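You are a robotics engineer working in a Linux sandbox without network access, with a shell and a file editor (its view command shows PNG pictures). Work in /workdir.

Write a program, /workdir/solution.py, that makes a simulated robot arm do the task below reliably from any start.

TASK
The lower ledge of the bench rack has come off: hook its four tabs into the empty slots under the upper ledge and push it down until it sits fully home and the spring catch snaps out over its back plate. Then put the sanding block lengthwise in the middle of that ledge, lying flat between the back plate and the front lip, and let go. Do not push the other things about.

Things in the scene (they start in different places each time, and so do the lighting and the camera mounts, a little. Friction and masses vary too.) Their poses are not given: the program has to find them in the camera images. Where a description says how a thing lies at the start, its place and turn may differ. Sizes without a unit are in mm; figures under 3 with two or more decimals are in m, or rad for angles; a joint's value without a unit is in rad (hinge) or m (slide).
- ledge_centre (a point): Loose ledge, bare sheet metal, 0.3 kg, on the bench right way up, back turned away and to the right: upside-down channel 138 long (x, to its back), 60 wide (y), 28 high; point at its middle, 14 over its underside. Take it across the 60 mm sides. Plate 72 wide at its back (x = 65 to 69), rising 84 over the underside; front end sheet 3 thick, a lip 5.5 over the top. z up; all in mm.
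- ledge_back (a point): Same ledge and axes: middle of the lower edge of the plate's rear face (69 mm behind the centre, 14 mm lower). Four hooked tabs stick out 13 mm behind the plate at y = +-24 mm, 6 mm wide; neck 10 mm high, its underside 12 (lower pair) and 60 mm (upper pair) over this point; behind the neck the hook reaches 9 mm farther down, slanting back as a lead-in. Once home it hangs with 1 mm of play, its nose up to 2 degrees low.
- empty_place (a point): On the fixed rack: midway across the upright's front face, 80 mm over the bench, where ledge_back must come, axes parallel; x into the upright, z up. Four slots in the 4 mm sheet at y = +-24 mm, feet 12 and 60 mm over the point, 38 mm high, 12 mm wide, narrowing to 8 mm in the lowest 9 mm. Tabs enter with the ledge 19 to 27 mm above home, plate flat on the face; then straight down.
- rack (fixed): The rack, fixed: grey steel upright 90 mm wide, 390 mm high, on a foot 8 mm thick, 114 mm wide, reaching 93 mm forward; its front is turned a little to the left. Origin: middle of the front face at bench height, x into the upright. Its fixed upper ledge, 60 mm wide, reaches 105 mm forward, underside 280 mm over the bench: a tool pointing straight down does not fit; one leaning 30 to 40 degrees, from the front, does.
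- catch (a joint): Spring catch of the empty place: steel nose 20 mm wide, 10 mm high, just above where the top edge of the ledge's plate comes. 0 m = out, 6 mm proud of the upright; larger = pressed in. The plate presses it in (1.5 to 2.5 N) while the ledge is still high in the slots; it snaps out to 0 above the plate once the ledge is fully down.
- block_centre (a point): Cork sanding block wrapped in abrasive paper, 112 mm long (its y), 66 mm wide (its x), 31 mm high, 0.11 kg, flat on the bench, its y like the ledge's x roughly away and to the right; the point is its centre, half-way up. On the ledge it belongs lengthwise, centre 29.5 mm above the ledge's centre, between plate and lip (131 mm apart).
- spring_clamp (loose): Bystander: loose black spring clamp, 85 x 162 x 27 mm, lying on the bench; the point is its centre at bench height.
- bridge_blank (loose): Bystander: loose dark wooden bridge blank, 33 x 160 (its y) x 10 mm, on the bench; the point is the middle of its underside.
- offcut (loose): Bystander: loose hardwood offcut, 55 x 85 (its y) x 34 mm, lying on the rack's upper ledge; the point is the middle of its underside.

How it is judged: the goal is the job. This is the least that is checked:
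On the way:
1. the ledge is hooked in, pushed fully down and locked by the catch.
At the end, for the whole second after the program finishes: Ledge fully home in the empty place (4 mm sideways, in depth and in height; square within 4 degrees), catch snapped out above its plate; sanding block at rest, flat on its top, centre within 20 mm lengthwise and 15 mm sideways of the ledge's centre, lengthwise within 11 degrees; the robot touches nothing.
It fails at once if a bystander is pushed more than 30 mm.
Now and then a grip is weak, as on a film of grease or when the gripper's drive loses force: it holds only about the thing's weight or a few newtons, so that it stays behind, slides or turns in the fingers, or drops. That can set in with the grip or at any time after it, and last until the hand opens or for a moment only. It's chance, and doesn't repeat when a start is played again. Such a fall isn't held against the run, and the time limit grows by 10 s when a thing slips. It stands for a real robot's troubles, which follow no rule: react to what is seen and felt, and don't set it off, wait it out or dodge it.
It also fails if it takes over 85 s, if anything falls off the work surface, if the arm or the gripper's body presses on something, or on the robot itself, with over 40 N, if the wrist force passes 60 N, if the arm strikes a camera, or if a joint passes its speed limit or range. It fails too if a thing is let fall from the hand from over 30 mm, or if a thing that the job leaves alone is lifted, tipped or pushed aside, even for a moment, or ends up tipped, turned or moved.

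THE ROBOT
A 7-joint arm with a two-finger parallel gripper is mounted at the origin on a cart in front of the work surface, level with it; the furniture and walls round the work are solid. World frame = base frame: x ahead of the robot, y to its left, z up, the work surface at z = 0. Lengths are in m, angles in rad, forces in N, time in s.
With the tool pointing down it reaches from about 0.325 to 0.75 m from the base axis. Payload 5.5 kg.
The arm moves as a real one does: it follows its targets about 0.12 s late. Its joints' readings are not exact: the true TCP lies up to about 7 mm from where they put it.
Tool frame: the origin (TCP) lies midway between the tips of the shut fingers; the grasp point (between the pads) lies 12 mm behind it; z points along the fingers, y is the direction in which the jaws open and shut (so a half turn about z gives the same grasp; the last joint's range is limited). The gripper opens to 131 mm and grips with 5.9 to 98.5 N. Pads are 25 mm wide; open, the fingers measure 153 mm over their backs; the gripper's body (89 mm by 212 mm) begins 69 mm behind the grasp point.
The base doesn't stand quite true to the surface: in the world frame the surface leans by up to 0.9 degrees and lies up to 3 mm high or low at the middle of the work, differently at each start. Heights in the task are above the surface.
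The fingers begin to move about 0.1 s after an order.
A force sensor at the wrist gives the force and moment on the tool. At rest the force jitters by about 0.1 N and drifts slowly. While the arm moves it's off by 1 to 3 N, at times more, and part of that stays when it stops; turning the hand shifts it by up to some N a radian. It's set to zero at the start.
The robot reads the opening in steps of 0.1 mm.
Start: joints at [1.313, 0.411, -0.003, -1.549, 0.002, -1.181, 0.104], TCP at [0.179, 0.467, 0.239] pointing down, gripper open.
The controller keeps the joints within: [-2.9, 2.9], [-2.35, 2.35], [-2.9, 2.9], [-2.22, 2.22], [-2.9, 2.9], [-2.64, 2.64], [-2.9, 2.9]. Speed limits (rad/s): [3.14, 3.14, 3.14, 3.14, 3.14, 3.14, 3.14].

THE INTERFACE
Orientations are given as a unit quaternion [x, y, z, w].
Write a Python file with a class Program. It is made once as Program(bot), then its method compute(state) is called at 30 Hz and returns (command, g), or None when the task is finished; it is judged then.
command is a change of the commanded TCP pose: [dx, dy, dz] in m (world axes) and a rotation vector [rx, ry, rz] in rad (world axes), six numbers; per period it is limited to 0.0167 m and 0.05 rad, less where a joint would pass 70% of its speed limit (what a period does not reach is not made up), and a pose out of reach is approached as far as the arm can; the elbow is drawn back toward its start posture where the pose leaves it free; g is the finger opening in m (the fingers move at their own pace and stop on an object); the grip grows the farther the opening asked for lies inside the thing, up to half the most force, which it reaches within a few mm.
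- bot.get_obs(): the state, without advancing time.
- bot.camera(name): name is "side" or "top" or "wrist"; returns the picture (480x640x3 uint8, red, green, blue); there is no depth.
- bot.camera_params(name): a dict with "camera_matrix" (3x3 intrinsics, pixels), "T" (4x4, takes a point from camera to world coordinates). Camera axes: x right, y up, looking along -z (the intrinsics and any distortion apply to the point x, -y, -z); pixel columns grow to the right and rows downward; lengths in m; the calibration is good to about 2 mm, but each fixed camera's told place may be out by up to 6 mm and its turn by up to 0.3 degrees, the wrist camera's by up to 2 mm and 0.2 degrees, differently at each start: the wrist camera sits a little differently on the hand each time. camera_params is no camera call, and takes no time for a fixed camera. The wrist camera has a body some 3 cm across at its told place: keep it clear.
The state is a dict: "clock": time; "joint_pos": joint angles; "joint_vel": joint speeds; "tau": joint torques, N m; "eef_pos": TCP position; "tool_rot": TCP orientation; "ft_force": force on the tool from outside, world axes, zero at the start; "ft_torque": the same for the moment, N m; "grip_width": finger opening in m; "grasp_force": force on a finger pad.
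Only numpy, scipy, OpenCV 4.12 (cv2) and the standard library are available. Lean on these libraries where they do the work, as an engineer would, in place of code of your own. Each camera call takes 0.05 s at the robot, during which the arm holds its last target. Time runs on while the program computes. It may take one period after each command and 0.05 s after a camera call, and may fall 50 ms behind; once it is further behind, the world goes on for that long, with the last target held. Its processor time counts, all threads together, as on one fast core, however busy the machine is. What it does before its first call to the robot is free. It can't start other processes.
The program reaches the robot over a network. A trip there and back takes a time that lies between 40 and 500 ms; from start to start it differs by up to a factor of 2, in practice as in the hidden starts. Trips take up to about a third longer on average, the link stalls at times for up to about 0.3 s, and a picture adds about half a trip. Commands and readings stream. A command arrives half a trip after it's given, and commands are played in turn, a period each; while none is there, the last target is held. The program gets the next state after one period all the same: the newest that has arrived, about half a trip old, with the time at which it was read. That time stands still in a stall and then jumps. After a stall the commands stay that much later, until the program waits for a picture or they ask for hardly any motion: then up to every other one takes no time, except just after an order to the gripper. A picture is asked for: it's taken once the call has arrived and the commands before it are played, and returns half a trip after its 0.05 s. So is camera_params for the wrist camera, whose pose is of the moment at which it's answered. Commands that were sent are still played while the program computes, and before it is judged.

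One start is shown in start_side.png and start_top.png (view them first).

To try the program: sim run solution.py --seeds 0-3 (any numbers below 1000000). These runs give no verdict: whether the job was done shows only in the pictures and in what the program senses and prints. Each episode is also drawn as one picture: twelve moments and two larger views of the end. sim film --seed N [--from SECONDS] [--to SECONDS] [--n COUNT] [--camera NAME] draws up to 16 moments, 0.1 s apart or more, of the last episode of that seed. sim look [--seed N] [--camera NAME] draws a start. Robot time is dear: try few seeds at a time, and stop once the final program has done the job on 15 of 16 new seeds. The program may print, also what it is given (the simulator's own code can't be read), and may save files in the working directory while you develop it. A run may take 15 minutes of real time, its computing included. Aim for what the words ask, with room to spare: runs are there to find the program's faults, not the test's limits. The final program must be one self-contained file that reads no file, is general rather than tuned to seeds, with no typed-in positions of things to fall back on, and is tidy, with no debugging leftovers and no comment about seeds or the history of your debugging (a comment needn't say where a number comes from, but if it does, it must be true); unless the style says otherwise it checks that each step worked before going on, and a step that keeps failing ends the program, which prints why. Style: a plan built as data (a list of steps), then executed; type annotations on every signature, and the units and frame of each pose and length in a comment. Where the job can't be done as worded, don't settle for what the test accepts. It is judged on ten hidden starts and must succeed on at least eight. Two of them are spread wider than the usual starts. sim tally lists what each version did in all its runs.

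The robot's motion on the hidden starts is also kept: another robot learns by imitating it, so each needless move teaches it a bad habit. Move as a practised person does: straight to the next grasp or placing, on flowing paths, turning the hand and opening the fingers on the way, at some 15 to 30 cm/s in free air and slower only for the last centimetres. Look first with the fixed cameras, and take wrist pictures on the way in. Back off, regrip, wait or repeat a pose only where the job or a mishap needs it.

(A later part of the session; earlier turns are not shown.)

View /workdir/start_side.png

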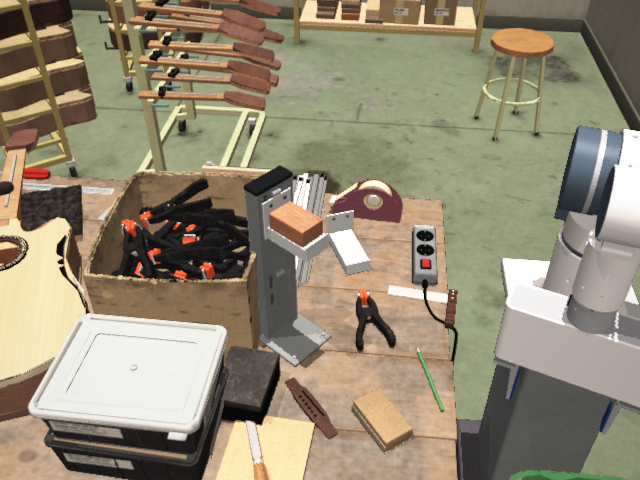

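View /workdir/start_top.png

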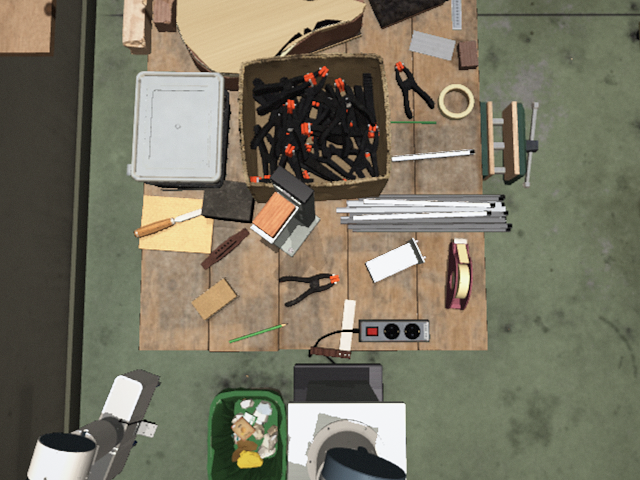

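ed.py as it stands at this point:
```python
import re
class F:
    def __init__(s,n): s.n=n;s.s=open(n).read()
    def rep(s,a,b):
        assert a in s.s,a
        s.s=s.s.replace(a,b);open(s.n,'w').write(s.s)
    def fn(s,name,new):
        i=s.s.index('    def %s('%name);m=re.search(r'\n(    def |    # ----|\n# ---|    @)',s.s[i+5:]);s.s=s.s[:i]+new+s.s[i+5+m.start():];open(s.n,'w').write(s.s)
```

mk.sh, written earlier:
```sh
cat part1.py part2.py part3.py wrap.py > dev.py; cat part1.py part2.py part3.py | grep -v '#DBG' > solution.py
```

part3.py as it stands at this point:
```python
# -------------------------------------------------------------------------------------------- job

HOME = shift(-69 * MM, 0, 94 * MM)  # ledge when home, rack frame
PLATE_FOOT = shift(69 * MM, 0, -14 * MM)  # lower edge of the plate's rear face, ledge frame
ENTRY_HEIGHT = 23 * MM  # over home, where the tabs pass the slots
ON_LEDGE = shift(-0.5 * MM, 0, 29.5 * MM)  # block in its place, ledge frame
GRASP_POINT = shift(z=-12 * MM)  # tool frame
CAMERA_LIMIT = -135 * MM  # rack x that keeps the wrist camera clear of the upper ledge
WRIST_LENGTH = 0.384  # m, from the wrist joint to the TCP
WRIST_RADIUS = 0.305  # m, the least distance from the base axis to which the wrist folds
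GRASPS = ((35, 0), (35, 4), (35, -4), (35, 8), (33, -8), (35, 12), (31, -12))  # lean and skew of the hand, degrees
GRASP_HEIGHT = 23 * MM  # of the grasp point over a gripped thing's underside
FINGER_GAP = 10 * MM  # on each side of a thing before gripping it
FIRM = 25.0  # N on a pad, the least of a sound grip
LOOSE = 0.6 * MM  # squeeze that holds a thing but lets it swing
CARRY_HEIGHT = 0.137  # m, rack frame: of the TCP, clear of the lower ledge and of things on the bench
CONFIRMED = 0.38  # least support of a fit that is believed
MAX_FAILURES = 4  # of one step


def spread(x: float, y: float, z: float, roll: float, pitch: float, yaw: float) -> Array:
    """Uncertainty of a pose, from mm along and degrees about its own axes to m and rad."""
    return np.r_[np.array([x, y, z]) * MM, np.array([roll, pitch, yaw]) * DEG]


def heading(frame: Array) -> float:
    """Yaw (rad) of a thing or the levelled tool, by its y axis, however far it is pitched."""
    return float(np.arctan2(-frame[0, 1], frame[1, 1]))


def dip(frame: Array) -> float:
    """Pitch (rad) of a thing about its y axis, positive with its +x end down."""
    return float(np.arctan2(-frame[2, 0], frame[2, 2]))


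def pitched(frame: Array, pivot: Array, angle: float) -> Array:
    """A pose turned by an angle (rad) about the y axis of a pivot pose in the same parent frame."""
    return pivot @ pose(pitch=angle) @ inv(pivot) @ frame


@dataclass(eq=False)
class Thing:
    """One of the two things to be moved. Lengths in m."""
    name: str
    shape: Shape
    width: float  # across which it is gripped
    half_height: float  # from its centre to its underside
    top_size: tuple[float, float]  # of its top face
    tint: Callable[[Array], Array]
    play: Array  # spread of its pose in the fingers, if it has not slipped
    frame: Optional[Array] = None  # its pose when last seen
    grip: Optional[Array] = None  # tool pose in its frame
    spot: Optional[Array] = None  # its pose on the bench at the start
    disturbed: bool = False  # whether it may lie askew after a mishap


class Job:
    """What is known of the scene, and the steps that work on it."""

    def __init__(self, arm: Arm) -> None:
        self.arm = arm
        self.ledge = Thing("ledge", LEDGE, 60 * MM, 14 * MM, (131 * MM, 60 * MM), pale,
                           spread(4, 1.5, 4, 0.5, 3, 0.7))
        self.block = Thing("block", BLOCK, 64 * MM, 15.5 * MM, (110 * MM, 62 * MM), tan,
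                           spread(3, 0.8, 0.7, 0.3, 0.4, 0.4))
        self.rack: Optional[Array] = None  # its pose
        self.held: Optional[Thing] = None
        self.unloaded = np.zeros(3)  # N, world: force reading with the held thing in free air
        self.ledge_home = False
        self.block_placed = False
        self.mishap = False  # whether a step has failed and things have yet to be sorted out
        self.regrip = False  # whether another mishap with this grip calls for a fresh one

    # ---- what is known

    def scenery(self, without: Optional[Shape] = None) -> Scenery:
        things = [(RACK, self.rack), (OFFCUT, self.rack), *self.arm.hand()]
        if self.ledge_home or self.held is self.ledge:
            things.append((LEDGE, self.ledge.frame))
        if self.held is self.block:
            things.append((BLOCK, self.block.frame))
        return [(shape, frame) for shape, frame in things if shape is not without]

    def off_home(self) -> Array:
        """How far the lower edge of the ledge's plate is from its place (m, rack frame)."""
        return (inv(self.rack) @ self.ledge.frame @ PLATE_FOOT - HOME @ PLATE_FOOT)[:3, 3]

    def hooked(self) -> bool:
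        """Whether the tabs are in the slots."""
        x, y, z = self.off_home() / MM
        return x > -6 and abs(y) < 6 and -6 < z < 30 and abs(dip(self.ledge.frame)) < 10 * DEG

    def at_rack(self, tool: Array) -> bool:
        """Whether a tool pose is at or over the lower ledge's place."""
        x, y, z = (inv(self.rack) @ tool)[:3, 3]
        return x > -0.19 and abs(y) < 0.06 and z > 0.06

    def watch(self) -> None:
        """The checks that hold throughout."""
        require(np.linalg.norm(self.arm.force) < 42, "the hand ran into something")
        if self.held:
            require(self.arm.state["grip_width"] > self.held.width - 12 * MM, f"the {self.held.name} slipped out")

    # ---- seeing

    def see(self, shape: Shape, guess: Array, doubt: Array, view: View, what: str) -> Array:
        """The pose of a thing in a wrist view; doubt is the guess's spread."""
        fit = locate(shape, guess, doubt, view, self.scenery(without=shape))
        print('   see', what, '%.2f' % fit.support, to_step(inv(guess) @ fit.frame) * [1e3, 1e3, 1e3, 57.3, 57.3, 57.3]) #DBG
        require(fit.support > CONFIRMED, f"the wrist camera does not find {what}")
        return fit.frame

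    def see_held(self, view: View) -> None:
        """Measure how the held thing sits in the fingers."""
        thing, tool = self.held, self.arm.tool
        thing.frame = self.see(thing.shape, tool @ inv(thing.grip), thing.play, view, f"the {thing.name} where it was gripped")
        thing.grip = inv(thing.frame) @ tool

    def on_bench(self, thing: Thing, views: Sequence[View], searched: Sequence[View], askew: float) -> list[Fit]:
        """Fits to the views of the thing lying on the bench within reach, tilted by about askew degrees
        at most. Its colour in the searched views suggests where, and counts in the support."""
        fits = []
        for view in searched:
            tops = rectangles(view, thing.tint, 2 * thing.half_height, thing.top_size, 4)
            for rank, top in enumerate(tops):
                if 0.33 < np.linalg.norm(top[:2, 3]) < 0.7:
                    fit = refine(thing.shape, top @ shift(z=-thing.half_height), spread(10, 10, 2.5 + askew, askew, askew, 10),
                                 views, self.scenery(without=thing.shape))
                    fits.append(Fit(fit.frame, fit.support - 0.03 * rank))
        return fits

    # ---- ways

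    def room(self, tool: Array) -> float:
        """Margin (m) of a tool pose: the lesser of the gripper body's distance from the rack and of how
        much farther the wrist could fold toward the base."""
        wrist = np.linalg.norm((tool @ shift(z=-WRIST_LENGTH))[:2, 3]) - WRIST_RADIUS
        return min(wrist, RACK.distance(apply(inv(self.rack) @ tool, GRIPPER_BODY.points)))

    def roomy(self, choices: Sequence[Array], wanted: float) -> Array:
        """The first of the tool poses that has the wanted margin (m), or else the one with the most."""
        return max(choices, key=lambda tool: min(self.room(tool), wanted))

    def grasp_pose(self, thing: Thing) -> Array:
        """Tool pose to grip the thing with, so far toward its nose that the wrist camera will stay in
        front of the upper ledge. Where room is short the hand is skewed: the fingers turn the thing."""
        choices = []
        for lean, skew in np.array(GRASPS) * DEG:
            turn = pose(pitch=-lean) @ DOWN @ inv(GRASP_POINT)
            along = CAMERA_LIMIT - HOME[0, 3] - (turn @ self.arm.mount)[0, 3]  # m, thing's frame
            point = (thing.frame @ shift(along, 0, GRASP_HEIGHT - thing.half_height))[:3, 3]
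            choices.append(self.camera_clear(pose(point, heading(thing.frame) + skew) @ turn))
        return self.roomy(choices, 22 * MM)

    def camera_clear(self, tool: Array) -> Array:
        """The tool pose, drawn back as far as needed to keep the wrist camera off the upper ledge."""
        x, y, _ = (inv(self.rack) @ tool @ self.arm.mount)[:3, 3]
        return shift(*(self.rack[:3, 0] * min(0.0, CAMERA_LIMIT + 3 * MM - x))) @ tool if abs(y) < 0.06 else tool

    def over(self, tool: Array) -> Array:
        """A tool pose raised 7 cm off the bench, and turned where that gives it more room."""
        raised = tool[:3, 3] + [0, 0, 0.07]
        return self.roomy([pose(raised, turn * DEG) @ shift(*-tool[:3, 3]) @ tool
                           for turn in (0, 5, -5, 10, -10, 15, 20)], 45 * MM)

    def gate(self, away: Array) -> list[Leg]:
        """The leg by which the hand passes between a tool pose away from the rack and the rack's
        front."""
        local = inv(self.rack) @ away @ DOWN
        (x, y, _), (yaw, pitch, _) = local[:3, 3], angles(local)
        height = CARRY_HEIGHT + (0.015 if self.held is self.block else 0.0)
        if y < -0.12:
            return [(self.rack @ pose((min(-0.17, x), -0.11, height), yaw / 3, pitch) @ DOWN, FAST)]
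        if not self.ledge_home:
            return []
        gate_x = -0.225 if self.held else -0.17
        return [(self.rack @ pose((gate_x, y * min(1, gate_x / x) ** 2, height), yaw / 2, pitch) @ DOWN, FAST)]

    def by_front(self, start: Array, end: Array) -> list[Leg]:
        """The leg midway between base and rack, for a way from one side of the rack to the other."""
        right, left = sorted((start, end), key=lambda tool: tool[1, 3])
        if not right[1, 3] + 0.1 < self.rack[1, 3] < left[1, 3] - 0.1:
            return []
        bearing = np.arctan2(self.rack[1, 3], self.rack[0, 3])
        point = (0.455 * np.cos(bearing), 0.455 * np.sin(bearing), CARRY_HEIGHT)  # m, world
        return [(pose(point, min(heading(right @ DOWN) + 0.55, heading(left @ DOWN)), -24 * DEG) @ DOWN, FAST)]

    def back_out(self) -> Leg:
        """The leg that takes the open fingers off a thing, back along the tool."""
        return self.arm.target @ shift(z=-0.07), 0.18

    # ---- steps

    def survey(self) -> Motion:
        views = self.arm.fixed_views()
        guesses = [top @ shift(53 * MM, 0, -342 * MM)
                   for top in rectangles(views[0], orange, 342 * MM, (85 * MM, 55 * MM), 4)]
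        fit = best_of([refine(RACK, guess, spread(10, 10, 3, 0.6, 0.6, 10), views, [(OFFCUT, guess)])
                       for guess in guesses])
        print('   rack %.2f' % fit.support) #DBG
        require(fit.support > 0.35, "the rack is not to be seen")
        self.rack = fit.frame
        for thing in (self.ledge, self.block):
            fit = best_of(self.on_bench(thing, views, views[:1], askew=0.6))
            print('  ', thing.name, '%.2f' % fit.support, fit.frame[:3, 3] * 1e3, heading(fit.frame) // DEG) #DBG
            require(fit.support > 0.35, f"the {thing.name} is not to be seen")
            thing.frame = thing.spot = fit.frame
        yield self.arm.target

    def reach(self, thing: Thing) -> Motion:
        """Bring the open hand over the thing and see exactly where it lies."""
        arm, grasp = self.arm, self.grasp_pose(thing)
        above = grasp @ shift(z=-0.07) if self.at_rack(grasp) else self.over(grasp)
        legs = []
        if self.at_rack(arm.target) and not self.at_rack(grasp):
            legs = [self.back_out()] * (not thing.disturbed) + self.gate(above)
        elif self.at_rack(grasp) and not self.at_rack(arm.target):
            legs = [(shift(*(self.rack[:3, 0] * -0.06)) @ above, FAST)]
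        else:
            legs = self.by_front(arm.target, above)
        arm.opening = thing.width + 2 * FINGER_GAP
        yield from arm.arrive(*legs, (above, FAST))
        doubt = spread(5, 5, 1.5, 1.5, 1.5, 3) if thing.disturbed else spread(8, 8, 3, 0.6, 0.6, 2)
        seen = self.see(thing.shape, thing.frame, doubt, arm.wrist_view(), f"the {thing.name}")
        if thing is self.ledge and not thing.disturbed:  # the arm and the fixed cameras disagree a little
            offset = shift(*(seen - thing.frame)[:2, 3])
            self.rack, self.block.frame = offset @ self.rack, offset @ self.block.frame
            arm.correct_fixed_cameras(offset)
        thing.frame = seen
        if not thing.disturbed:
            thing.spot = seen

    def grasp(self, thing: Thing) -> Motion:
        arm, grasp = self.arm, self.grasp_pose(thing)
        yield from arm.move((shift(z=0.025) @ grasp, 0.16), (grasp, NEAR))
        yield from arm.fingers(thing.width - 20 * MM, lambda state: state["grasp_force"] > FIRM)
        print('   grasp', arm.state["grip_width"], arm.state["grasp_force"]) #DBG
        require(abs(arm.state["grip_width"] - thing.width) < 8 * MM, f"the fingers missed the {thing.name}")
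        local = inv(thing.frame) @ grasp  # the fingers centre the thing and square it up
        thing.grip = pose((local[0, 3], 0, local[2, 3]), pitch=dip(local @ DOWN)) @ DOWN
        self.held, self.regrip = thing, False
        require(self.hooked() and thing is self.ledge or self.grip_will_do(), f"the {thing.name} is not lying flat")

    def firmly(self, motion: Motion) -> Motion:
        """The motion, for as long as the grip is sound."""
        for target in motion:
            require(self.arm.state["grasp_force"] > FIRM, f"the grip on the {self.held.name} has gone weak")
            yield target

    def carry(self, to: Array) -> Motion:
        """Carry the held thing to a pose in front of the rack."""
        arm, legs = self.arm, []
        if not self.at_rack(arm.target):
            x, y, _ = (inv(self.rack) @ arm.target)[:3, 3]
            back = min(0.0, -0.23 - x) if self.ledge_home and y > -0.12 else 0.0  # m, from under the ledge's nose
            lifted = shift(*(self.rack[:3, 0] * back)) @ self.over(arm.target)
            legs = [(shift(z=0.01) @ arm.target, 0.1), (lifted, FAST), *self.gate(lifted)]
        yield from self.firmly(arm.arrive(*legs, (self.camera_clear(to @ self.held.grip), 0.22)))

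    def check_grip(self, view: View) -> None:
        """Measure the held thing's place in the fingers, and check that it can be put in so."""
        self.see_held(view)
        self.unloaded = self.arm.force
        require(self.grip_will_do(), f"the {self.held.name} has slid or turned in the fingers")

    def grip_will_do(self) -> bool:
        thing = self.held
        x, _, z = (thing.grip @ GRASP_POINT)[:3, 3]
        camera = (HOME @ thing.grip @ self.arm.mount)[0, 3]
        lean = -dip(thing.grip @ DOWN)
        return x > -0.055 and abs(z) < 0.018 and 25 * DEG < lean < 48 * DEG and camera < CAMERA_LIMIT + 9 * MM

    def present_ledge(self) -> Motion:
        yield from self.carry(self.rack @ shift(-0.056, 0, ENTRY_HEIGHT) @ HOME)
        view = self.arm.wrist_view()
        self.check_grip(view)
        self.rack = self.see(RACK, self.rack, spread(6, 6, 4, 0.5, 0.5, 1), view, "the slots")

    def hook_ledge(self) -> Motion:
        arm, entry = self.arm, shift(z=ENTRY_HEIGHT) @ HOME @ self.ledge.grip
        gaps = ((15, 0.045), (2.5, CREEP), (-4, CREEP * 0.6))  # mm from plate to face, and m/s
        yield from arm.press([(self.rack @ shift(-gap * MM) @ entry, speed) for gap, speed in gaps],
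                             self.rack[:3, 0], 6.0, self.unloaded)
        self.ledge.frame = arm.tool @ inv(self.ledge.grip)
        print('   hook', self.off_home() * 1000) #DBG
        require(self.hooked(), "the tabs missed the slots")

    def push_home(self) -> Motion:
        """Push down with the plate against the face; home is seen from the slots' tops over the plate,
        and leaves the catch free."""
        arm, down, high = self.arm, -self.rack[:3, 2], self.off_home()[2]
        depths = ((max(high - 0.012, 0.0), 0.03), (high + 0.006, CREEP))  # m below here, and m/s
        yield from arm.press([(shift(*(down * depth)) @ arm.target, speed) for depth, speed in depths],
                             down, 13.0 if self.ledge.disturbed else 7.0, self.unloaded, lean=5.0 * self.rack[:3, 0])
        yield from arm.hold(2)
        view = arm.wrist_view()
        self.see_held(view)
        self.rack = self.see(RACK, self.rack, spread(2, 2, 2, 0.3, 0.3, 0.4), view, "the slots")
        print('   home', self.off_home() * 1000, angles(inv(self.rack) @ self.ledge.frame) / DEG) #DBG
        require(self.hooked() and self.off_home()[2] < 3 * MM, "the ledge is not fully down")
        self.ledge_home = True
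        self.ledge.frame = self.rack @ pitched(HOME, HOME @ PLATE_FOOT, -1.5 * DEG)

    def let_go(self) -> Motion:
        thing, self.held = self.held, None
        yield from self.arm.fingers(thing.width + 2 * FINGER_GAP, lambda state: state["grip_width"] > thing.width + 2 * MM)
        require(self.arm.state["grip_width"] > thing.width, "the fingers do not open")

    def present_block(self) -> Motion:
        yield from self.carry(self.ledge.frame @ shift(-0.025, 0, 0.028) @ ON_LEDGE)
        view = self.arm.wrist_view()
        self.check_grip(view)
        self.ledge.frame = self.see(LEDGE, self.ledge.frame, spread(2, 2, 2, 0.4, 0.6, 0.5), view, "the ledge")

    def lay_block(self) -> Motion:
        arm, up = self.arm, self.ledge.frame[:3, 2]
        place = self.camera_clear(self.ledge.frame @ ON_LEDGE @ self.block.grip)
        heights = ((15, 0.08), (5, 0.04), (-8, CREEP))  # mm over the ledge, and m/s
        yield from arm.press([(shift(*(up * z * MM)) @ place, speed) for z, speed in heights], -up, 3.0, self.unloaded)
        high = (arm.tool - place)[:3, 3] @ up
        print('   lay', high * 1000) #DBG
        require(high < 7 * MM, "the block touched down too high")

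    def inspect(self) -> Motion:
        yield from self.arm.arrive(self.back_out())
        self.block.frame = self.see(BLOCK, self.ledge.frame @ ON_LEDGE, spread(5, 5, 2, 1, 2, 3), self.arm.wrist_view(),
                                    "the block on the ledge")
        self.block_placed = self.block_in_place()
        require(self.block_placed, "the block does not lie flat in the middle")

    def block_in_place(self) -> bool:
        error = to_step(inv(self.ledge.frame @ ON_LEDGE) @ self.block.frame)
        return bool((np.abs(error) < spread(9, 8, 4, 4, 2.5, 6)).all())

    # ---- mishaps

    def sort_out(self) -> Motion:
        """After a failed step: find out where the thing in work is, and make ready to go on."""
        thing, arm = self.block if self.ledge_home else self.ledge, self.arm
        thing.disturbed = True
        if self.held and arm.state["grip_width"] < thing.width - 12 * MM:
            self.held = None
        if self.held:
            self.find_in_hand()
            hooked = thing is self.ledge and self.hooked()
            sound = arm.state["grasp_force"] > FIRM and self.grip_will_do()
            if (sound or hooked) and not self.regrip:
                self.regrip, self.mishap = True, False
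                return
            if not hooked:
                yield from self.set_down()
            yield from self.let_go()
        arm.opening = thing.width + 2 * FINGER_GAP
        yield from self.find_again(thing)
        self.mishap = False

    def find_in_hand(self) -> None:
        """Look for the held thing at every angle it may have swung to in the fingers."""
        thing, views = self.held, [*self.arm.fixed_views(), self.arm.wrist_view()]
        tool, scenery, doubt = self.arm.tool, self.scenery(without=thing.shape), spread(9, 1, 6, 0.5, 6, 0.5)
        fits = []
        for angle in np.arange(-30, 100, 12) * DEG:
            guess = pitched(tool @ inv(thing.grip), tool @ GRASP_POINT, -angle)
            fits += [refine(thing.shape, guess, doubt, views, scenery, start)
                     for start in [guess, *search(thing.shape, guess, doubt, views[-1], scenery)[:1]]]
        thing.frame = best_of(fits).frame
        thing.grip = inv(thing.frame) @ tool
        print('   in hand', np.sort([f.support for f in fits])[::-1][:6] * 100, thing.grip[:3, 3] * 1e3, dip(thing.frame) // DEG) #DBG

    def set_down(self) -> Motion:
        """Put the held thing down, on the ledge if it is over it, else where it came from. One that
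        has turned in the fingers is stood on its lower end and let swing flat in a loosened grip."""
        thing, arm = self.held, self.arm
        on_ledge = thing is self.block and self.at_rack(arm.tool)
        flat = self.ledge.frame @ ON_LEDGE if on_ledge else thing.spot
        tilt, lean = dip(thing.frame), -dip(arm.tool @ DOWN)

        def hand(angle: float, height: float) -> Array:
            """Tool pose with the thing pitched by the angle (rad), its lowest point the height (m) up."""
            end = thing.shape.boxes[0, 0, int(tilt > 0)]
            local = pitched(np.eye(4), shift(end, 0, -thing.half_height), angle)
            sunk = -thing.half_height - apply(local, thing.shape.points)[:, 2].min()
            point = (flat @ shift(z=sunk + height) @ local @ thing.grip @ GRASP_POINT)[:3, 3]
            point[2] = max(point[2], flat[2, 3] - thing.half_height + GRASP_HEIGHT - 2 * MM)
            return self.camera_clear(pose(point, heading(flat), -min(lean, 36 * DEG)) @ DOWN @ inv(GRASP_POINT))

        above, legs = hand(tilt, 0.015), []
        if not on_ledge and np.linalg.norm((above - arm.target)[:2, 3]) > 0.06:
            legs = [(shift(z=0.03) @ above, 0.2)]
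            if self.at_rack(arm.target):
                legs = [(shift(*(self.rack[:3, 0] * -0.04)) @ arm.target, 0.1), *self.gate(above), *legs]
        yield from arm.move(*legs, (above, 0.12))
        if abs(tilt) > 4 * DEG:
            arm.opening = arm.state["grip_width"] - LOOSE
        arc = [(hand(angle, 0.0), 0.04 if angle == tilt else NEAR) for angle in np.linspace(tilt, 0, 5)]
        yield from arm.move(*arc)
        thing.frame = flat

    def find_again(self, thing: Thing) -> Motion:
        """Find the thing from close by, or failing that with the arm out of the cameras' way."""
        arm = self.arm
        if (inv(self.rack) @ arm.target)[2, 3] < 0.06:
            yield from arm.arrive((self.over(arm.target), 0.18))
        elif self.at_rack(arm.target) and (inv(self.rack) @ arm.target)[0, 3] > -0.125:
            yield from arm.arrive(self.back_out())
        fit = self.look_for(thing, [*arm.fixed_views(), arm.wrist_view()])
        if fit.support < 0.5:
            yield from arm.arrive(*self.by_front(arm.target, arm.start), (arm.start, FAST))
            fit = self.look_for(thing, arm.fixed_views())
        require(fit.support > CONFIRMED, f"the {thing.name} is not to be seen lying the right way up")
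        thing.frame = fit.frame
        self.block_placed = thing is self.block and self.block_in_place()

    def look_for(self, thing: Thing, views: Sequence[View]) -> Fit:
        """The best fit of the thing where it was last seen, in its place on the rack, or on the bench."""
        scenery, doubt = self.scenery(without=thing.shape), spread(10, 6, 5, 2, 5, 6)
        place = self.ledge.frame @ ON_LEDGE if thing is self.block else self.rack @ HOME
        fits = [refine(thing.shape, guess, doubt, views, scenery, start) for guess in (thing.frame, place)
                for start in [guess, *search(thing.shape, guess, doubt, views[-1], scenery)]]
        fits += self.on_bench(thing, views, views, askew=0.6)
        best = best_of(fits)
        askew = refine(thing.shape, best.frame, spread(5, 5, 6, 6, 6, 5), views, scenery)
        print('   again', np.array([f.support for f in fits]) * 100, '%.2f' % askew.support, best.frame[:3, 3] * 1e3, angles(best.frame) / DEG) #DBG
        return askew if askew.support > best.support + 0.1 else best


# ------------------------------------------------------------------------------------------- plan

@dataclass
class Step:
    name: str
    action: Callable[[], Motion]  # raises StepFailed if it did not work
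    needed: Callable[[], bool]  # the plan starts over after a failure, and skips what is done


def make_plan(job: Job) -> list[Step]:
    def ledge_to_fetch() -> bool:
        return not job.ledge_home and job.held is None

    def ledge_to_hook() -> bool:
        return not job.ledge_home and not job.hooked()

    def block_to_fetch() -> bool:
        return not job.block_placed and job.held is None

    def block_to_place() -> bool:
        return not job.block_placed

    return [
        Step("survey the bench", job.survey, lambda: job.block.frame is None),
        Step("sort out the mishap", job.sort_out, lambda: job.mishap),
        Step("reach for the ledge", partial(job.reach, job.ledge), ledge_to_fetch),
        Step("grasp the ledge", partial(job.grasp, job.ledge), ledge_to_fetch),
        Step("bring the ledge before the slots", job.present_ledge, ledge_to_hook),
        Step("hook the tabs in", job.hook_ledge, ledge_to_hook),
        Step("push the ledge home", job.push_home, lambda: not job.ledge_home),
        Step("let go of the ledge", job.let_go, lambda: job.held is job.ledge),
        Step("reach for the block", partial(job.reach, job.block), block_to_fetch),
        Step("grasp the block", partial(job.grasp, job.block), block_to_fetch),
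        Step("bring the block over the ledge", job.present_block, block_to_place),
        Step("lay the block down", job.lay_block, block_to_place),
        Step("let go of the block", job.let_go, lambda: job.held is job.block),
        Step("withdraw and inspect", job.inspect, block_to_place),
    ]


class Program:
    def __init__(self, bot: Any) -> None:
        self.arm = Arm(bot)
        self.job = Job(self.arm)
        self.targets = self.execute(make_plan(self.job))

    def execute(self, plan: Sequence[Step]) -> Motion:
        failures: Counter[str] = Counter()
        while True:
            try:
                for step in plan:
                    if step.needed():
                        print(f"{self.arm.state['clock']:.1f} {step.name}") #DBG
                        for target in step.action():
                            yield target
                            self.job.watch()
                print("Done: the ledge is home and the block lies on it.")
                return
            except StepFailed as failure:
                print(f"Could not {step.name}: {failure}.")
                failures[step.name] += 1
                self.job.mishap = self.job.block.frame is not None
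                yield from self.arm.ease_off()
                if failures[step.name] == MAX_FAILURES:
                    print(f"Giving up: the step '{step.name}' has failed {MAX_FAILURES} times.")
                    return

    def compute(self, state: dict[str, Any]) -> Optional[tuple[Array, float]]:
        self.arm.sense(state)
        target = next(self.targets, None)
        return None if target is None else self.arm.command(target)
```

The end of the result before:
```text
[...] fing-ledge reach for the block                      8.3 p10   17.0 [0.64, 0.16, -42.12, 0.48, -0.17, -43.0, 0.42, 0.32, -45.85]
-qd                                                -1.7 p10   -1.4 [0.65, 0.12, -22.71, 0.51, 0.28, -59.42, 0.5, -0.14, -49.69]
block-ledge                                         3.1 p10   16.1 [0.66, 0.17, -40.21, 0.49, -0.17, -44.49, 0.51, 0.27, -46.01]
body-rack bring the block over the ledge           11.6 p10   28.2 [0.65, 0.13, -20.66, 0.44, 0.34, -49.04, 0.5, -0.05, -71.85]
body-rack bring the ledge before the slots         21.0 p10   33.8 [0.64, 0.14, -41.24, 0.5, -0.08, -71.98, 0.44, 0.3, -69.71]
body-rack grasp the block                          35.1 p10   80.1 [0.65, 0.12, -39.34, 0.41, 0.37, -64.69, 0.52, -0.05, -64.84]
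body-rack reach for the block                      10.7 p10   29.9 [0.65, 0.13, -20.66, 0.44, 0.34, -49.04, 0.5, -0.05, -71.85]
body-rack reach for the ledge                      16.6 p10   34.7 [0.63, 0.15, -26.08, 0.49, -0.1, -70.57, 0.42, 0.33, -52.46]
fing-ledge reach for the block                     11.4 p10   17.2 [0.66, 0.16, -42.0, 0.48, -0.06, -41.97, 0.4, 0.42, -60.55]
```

```bash
cd /workdir; python3 - <<'E'
from ed import F
f=F('part3.py')
i=f.s.index('    def room(');j=f.s.index('    def grasp_pose(')
f.rep(f.s[i:j],'''    def roomy(self, choices: Sequence[Array], clearance: float) -> Array:
        """The first of the tool poses that the arm can fold to with the gripper's body a clearance (m)
        off the rack, or else the one that comes nearest to that."""
        def room(tool: Array) -> float:
            wrist = np.linalg.norm((tool @ shift(z=-WRIST_LENGTH))[:2, 3]) - WRIST_RADIUS
            body = RACK.distance(apply(inv(self.rack) @ tool, GRIPPER_BODY.points)) - clearance
            return min(wrist, body, 0.0)

        return max(choices, key=room)

''')
f.rep("WRIST_RADIUS = 0.305  # m, the least distance from the base axis to which the wrist folds","WRIST_RADIUS = 0.335  # m, the least distance from the base axis to which the wrist folds with ease")
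f.rep("10, -10, 15, 20)], 45 * MM)","10, -10, 15, 20)], 75 * MM)")
f.rep('''            lifted = shift(*(self.rack[:3, 0] * back)) @ self.over(arm.target)
            legs = [(shift(z=0.01) @ arm.target, 0.1), (lifted, FAST), *self.gate(lifted)]''','''            clear = shift(*(self.rack[:3, 0] * back)) @ arm.target
            lifted = self.over(clear)
            legs = [(shift(z=0.01) @ arm.target, 0.1), (shift(z=0.04) @ clear, FAST), (lifted, FAST), *self.gate(lifted)]''')
E
sh mk.sh; for i in 0 1 2; do (OMP_NUM_THREADS=1 python3 fake.py $i 80 | grep -E 'ikerr|qd|block-ledge|body-rack (reach|bring|grasp)|fing-ledge re' > /tmp/f$i) & done; wait; cat /tmp/f[012]
```

```text
-qd                                                -1.8 p10   -1.5 [0.64, 0.14, -30.65, 0.52, -0.07, -69.42, 0.49, 0.41, -73.13]
block-ledge                                         6.4 p10   16.4 [0.64, 0.13, -35.64, 0.51, -0.05, -58.56, 0.5, 0.27, -73.49]
body-rack bring the block over the ledge           22.4 p10   30.0 [0.63, 0.16, -42.43, 0.43, 0.3, -65.29, 0.51, -0.12, -67.77]
body-rack bring the ledge before the slots         22.1 p10   29.7 [0.63, 0.12, -24.57, 0.55, -0.06, -56.62, 0.4, 0.3, -58.77]
body-rack grasp the block                          24.5 p10   58.8 [0.63, 0.12, -20.91, 0.45, 0.27, -48.91, 0.54, -0.1, -67.55]
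body-rack grasp the ledge                          25.3 p10   60.0 [0.63, 0.12, -24.57, 0.55, -0.06, -56.62, 0.4, 0.3, -58.77]
body-rack reach for the block                      23.2 p10   31.9 [0.63, 0.12, -20.91, 0.45, 0.27, -48.91, 0.54, -0.1, -67.55]
body-rack reach for the ledge                      19.1 p10   40.1 [0.63, 0.16, -27.64, 0.48, -0.08, -75.39, 0.48, 0.35, -40.69]
fing-ledge reach for the block                     11.5 p10   16.9 [0.66, 0.13, -41.98, 0.48, -0.07, -41.32, 0.46, 0.39, -55.34]
-qd                                                -2.1 p10   -1.4 [0.67, 0.12, -21.46, 0.51, 0.42, -72.82, 0.51, -0.14, -62.96]
block-ledge                                        10.9 p10   17.4 [0.65, 0.17, -39.4, 0.56, -0.14, -59.91, 0.49, 0.33, -55.12]
body-rack bring the block over the ledge           19.8 p10   27.6 [0.67, 0.13, -42.46, 0.51, 0.39, -63.16, 0.55, -0.17, -72.47]
body-rack bring the ledge before the slots         16.6 p10   28.6 [0.63, 0.13, -18.21, 0.54, -0.06, -74.12, 0.47, 0.34, -60.18]
body-rack grasp the block                          26.2 p10   68.8 [0.63, 0.14, -40.7, 0.48, 0.39, -41.22, 0.53, -0.1, -74.78]
body-rack grasp the ledge                          25.6 p10   60.5 [0.63, 0.13, -18.21, 0.54, -0.06, -74.12, 0.47, 0.34, -60.18]
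body-rack reach for the block                      21.8 p10   29.0 [0.67, 0.13, -42.46, 0.51, 0.39, -63.16, 0.55, -0.17, -72.47]
body-rack reach for the ledge                      12.2 p10   39.7 [0.63, 0.13, -18.21, 0.54, -0.06, -74.12, 0.47, 0.34, -60.18]
fing-ledge reach for the block                      8.3 p10   16.7 [0.64, 0.16, -42.12, 0.48, -0.17, -43.0, 0.42, 0.32, -45.85]
-ikerr reach for the block                        -11.1 p10   -0.0 [0.63, 0.16, -38.49, 0.43, 0.37, -67.75, 0.5, -0.17, -47.29]
-qd                                                -1.7 p10   -1.4 [0.65, 0.12, -22.71, 0.51, 0.28, -59.42, 0.5, -0.14, -49.69]
block-ledge                                         5.0 p10   16.0 [0.66, 0.17, -40.21, 0.49, -0.17, -44.49, 0.51, 0.27, -46.01]
body-rack bring the block over the ledge           11.6 p10   29.6 [0.65, 0.13, -20.66, 0.44, 0.34, -49.04, 0.5, -0.05, -71.85]
body-rack bring the ledge before the slots         24.3 p10   34.3 [0.65, 0.14, -29.32, 0.53, -0.15, -73.89, 0.51, 0.3, -66.81]
body-rack grasp the block                          35.1 p10   80.1 [0.65, 0.12, -39.34, 0.41, 0.37, -64.69, 0.52, -0.05, -64.84]
body-rack reach for the block                      10.7 p10   31.4 [0.65, 0.13, -20.66, 0.44, 0.34, -49.04, 0.5, -0.05, -71.85]
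body-rack reach for the ledge                      16.6 p10   35.6 [0.63, 0.15, -26.08, 0.49, -0.1, -70.57, 0.42, 0.33, -52.46]
fing-ledge reach for the block                     11.5 p10   17.2 [0.66, 0.17, -40.21, 0.49, -0.17, -44.49, 0.51, 0.27, -46.01]
```

```bash
cd /workdir; cat > inj.py <<'E'


_Q=Program
class Program(_Q):
    """dev only: injected grip faults. spec = (thing, ticks after the grip or step name+ticks, weak ticks, then drop?, hide force?)"""
    def __init__(s,bot):
        _Q.__init__(s,bot);s.spec=list(INJ.get(int(s.name[3:-4]),[]));s.n=0;s.k=None
    def compute(s,st):
        j=s.job
        if s.k is not None:
            name,at,weak,drop,hide,sq=s.spec[0];st=dict(st)
            if s.k%6==0 and s.k<40: print('      inj',s.k,'%.2f %.1f'%(st['grip_width']*1e3,st['grasp_force']))
            if drop and s.k>weak+6: st['grip_width']=.04
            if hide and not(drop and s.k>weak+6): st['grasp_force']=49.
        c=_Q.compute(s,st)
        if c is None or not s.spec: return c
        name,at,weak,drop,hide,sq=s.spec[0];th=getattr(j,name)
        if s.k is None and j.held is th:
            s.n+=1
            if (s.n>=at) if isinstance(at,int) else eval(at,dict(globals(),j=j,P=(inv(j.rack)@s.arm.target)[:3,3]*1e3)): s.k=0;print('   INJECT %.1f'%st['clock'],s.spec[0])
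        if s.k is not None:
            s.k+=1
            if c[1]>th.width+.005 or (s.k>weak and not drop): s.k=None;s.n=0;s.spec.pop(0);return c
            return c[0],(th.width+.004 if s.k>weak else th.width-sq*MM)
        return c
E
cat > mi.sh <<'E'
sh mk.sh; (cat dev.py inj.py; echo "INJ=$1") > devi.py
E
sh mi.sh "{85548:[('ledge',25,999,0,0,.1)],49010:[('ledge',1,999,0,1,.05)],68632:[('ledge',30,8,1,1,.05)],10476:[('block',28,8,1,1,.05)]}"; sim run devi.py --seeds 4,5,8,9
```

```text
seed 4: stopped at 18.77 s: the force at the wrist passed 60 N (18.77 s, 1.53 s of it while the program computed)
  peaks (forces smoothed over 0.04 s; joint_speed as a share of its limit): {'wrist_N': 63.8, 'joint_speed': 0.39}
  printed:
    d/r68632.pkl
    0.1 survey the bench
       rack 0.63
       ledge 0.80 [506.5 -93.4  14.5] -65.0
       block 0.62 [427.2 407.9  14.9] -50.0
    0.9 reach for the ledge
       see the ledge 0.86 [ 8.5 -5.9 -0.3 -0.5 -0.1  0.2]
    4.2 grasp the ledge
       grasp 0.059955 49.00981664657593
    5.7 bring the ledge before the slots
       INJECT 6.7 ('ledge', 30, 8, 1, 1, 0.05)
          inj 6 59.95 49.0
          inj 12 60.17 5.7
    Could not bring the ledge before the slots: the ledge slipped out.
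          inj 18 63.63 2.2
          inj 24 64.05 1.8
    7.5 sort out the mishap
       again [14.2 15.4 14.3 14.2 21.8 28.4 27.3 28.4 25.9 18.7 20.9 30.  14.  15.4  7.2 26.  11.7 18.5] 0.42 [350.  136.8  12.6] [-44.5   0.1   0. ]
       again [19.5 20.4 20.1 20.6 40.4 39.5 36.1 35.1 26.9 31.4 23.3 18.4 24.9 49.9 21.5] 0.57 [ 342.5 -116.2   14.1] [-90.5   0.1  -0.3]
    11.0 reach for the ledge
       see the ledge 0.33 [10.4 -1.9  0.5 -0.3  0.1  0.4]
    Could not reach for the ledge: the wrist camera does not find the ledge.
    15.7 sort out the mishap
       again [56.5 55.5 54.  58.5 42.6 23.4 29.  18.5 23.8 24.3 -0.9 19.6 27.5 17.8 21.2] 0.59 [ 339.7 -132.     6.4] [-90.1  -0.7  -1.2]
    16.3 reach for the ledge
       see the ledge 0.47 [ 1.3 -0.1  0.1  0.1  0.1  0. ]
    17.7 grasp the ledge
seed 5: ran (37.63 s, 1.92 s of it while the program computed)
  peaks (forces smoothed over 0.04 s; joint_speed as a share of its limit): {'wrist_N': 27.61, 'joint_speed': 0.47}
  printed:
    d/r85548.pkl
    0.1 survey the bench
       rack 0.66
       ledge 0.75 [492.7 291.4  14.5] -66.0
       block 0.66 [ 525.4 -141.6   14.7] -78.0
    0.9 reach for the ledge
       see the ledge 0.89 [11.3 -4.5 -0.4 -0.  -0.2 -0.3]
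    3.8 grasp the ledge
       grasp 0.059955 48.85824108753731
    5.3 bring the ledge before the slots
       INJECT 6.1 ('ledge', 25, 999, 0, 0, 0.1)
          inj 6 59.95 48.9
    Could not bring the ledge before the slots: the grip on the ledge has gone weak.
          inj 12 60.27 14.2
          inj 18 60.06 4.6
    6.8 sort out the mishap
       in hand [47.4 45.4 40.8 39.2 37.5 35.1] [-11.7  -0.    9.6] 90.0
          inj 24 59.95 3.6
          inj 30 59.95 3.6
          inj 36 59.95 3.6
       again [45.  77.9 77.7 77.7 26.4 29.5 30.7 29.8 38.7 20.6 28.  27.2 31.  14.4 44.4 28.9 59.5 14.3 19.7] 0.78 [485.  294.7  10.4] [-65.6   0.   -0. ]
    13.7 reach for the ledge
       see the ledge 0.89 [-0.9 -0.2  0.5 -0.1  0.1  0.2]
    15.2 grasp the ledge
       grasp 0.05985 49.091835021972656
    16.7 bring the ledge before the slots
       see the ledge where it was gripped 0.86 [-0.5 -1.2  2.4 -0.2  0.1  0.7]
       see the slots 0.71 [-1.7 -0.2 -8.5 -0.4 -0.1  0.3]
    18.5 hook the tabs in
       hook [-0.7  0.3 22.9]
    21.2 push the ledge home
       see the ledge where it was gripped 0.87 [-0.4 -0.2  1.   0.1 -1.4 -0.6]
       see the slots 0.65 [-0.8  1.   2.5 -0.2 -0.  -0.1]
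       home [-0.2 -0.7  5.9] [-0.2 -1.4  0.2]
    Could not push the ledge home: the ledge is not fully down.
    23.1 sort out the mishap
       in hand [81.  77.5 77.3 77.2 66.5 66.4] [-21.6   1.5  -3.8] -1.0
    23.8 push the ledge home
       see the ledge where it was gripped 0.88 [ 0.3 -0.   1.  -0.1 -2.  -0.1]
       see the slots 0.69 [ 0.2  0.2  4.4  0.   0.1 -0.1]
       home [ 0.3 -0.8  2.2] [-0.5 -3.4  0.1]
    25.5 let go of the ledge
    25.8 reach for the block
       see the block 0.62 [-4.8 -6.5 -8.   0.   0.1  1.2]
    28.5 grasp the block
       grasp 0.06405 49.540553837156835
    30.1 bring the block over the ledge
       see the block where it was gripped 0.51 [ 2.1 -0.4 -0.  -0.  -0.   0.3]
       see the ledge 0.87 [-0.9 -1.2  0.4  0.1 -0.1 -0.2]
    32.8 lay the block down
       lay -4.848895574247348
    34.6 let go of the block
    34.9 withdraw and inspect
       see the block on the ledge 0.64 [-1.2 -0.5  0.5 -0.3 -0.9  0.7]
    Done: the ledge is home and the block lies on it.
seed 8: stopped at 17.11 s: the arm or the gripper's body pressed on something with over 40 N (gripper body/arm wrist3 on ledge_c4) (17.11 s, 0.77 s of it while the program computed)
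  peaks (forces smoothed over 0.04 s; joint_speed as a share of its limit): {'wrist_N': 41.68, 'joint_speed': 0.25}
  printed:
    d/r49010.pkl
    0.1 survey the bench
       rack 0.60
       ledge 0.78 [ 525.8 -164.4   16.4] -58.0
       block 0.69 [479.7 285.5  15.5] -63.0
    0.9 reach for the ledge
       see the ledge 0.84 [ 1.3 -3.7 -3.  -0.4 -0.2  0. ]
    4.7 grasp the ledge
       grasp 0.05985 49.04118239879608
    6.2 bring the ledge before the slots
       INJECT 6.2 ('ledge', 1, 999, 0, 1, 0.05)
          inj 6 59.85 49.0
          inj 12 60.17 11.5
          inj 18 60.06 4.9
          inj 24 60.06 1.9
          inj 30 59.95 2.2
          inj 36 59.95 1.9
       see the ledge where it was gripped 0.35 [15.8  1.7  1.9  0.3  4.9  0.4]
    Could not bring the ledge before the slots: the wrist camera does not find the ledge where it was gripped.
    9.2 sort out the mishap
       in hand [69.5 67.2 57.7 53.3 43.6 39.7] [-37.7  -0.2  14.8] 94.0
seed 9: ran (35.42 s, 1.23 s of it while the program computed)
  peaks (forces smoothed over 0.04 s; joint_speed as a share of its limit): {'wrist_N': 18.4, 'joint_speed': 0.43}
  printed:
    d/r10476.pkl
    0.1 survey the bench
       rack 0.62
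       ledge 0.72 [507.3 -59.2  12.6] -54.0
       block 0.62 [455.2 314.4  15.7] -70.0
    0.8 reach for the ledge
       see the ledge 0.86 [ 11.3 -16.4   1.3  -0.5  -0.4  -0.2]
    4.0 grasp the ledge
       grasp 0.06006 48.80775126457233
    5.5 bring the ledge before the slots
       see the ledge where it was gripped 0.85 [ 0.1 -1.1  2.  -0.7  0.1  1.7]
       see the slots 0.71 [-1.9  3.4 -0.3 -0.7  0.1 -0. ]
    7.9 hook the tabs in
       hook [-1.7  0.9 22.9]
    10.5 push the ledge home
       see the ledge where it was gripped 0.87 [ 0.1 -0.2  0.9 -0.4 -1.7 -0.2]
       see the slots 0.63 [-2.  -0.5  1.2 -0.  -0.1 -0.2]
       home [ 1.  -0.9 -1. ] [-0.1 -1.7 -0. ]
    13.0 let go of the ledge
    13.3 reach for the block
       see the block 0.73 [-6.3  3.7 -7.   0.2  0.1 -0.3]
    15.3 grasp the block
       grasp 0.063945 53.96064261673132
    16.8 bring the block over the ledge
       INJECT 17.7 ('block', 28, 8, 1, 1, 0.05)
          inj 6 63.95 48.9
          inj 12 64.26 14.5
    Could not bring the block over the ledge: the block slipped out.
          inj 18 67.62 0.0
          inj 24 68.04 0.0
    18.5 sort out the mishap
       again [17.8 38.4 49.4 58.3 49.4 33.4 17.7 24.2 34.  19.2 19.9 17.2] 0.57 [569.6 182.1 118.8] [-30.2  -0.1  -1.6]
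    19.2 reach for the block
       see the block 0.39 [-6.1  5.9  0.   0.9  0.8  2.9]
    20.6 grasp the block
       grasp 0.063945 48.998950123786926
    22.1 bring the block over the ledge
       see the block where it was gripped 0.58 [-4.4 -1.3 -0.2  0.   0.   0.1]
       see the ledge 0.87 [ 0.9 -0.6 -0.7  0.1  0.1 -0.3]
    23.1 lay the block down
       lay -0.5966567488896823
    24.7 let go of the block
    24.9 withdraw and inspect
       see the block on the ledge 0.70 [-13.1  -0.2   3.5  -0.3  -2.5   0.9]
    Could not withdraw and inspect: the block does not lie flat in the middle.
    26.5 sort out the mishap
       again [63.3 62.8 63.  63.3 57.4 68.3 67.7 69.4 21.5 26.2 21.2 33.9 18.5  8.4 22.7] 0.68 [582.2 172.2 120.6] [-27.8   2.6  -1.3]
    27.2 reach for the block
       see the block 0.62 [-1.7  0.2  0.1  0.5 -1.8 -0.1]
    28.5 grasp the block
       grasp 0.06384000000000001 49.12258565425873
    30.0 bring the block over the ledge
       see the block where it was gripped 0.70 [ 2.1 -1.7 -0.2  0.  -0.1  0.2]
       see the ledge 0.88 [ 0.3 -0.1 -0.4  0.   0.  -0.1]
    31.0 lay the block down
       lay -0.16554098305053744
    32.4 let go of the block
    32.7 withdraw and inspect
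       see the block on the ledge 0.67 [-1.6  1.7  1.6  0.  -1.1 -0. ]
    Done: the ledge is home and the block lies on it.
seed 4 drawn, picture: /workdir/pics/film_27_4.png
seed 5 drawn, picture: /workdir/pics/film_27_5.png
seed 8 drawn, picture: /workdir/pics/film_27_8.png
seed 9 drawn, picture: /workdir/pics/film_27_9.png
4 run
```

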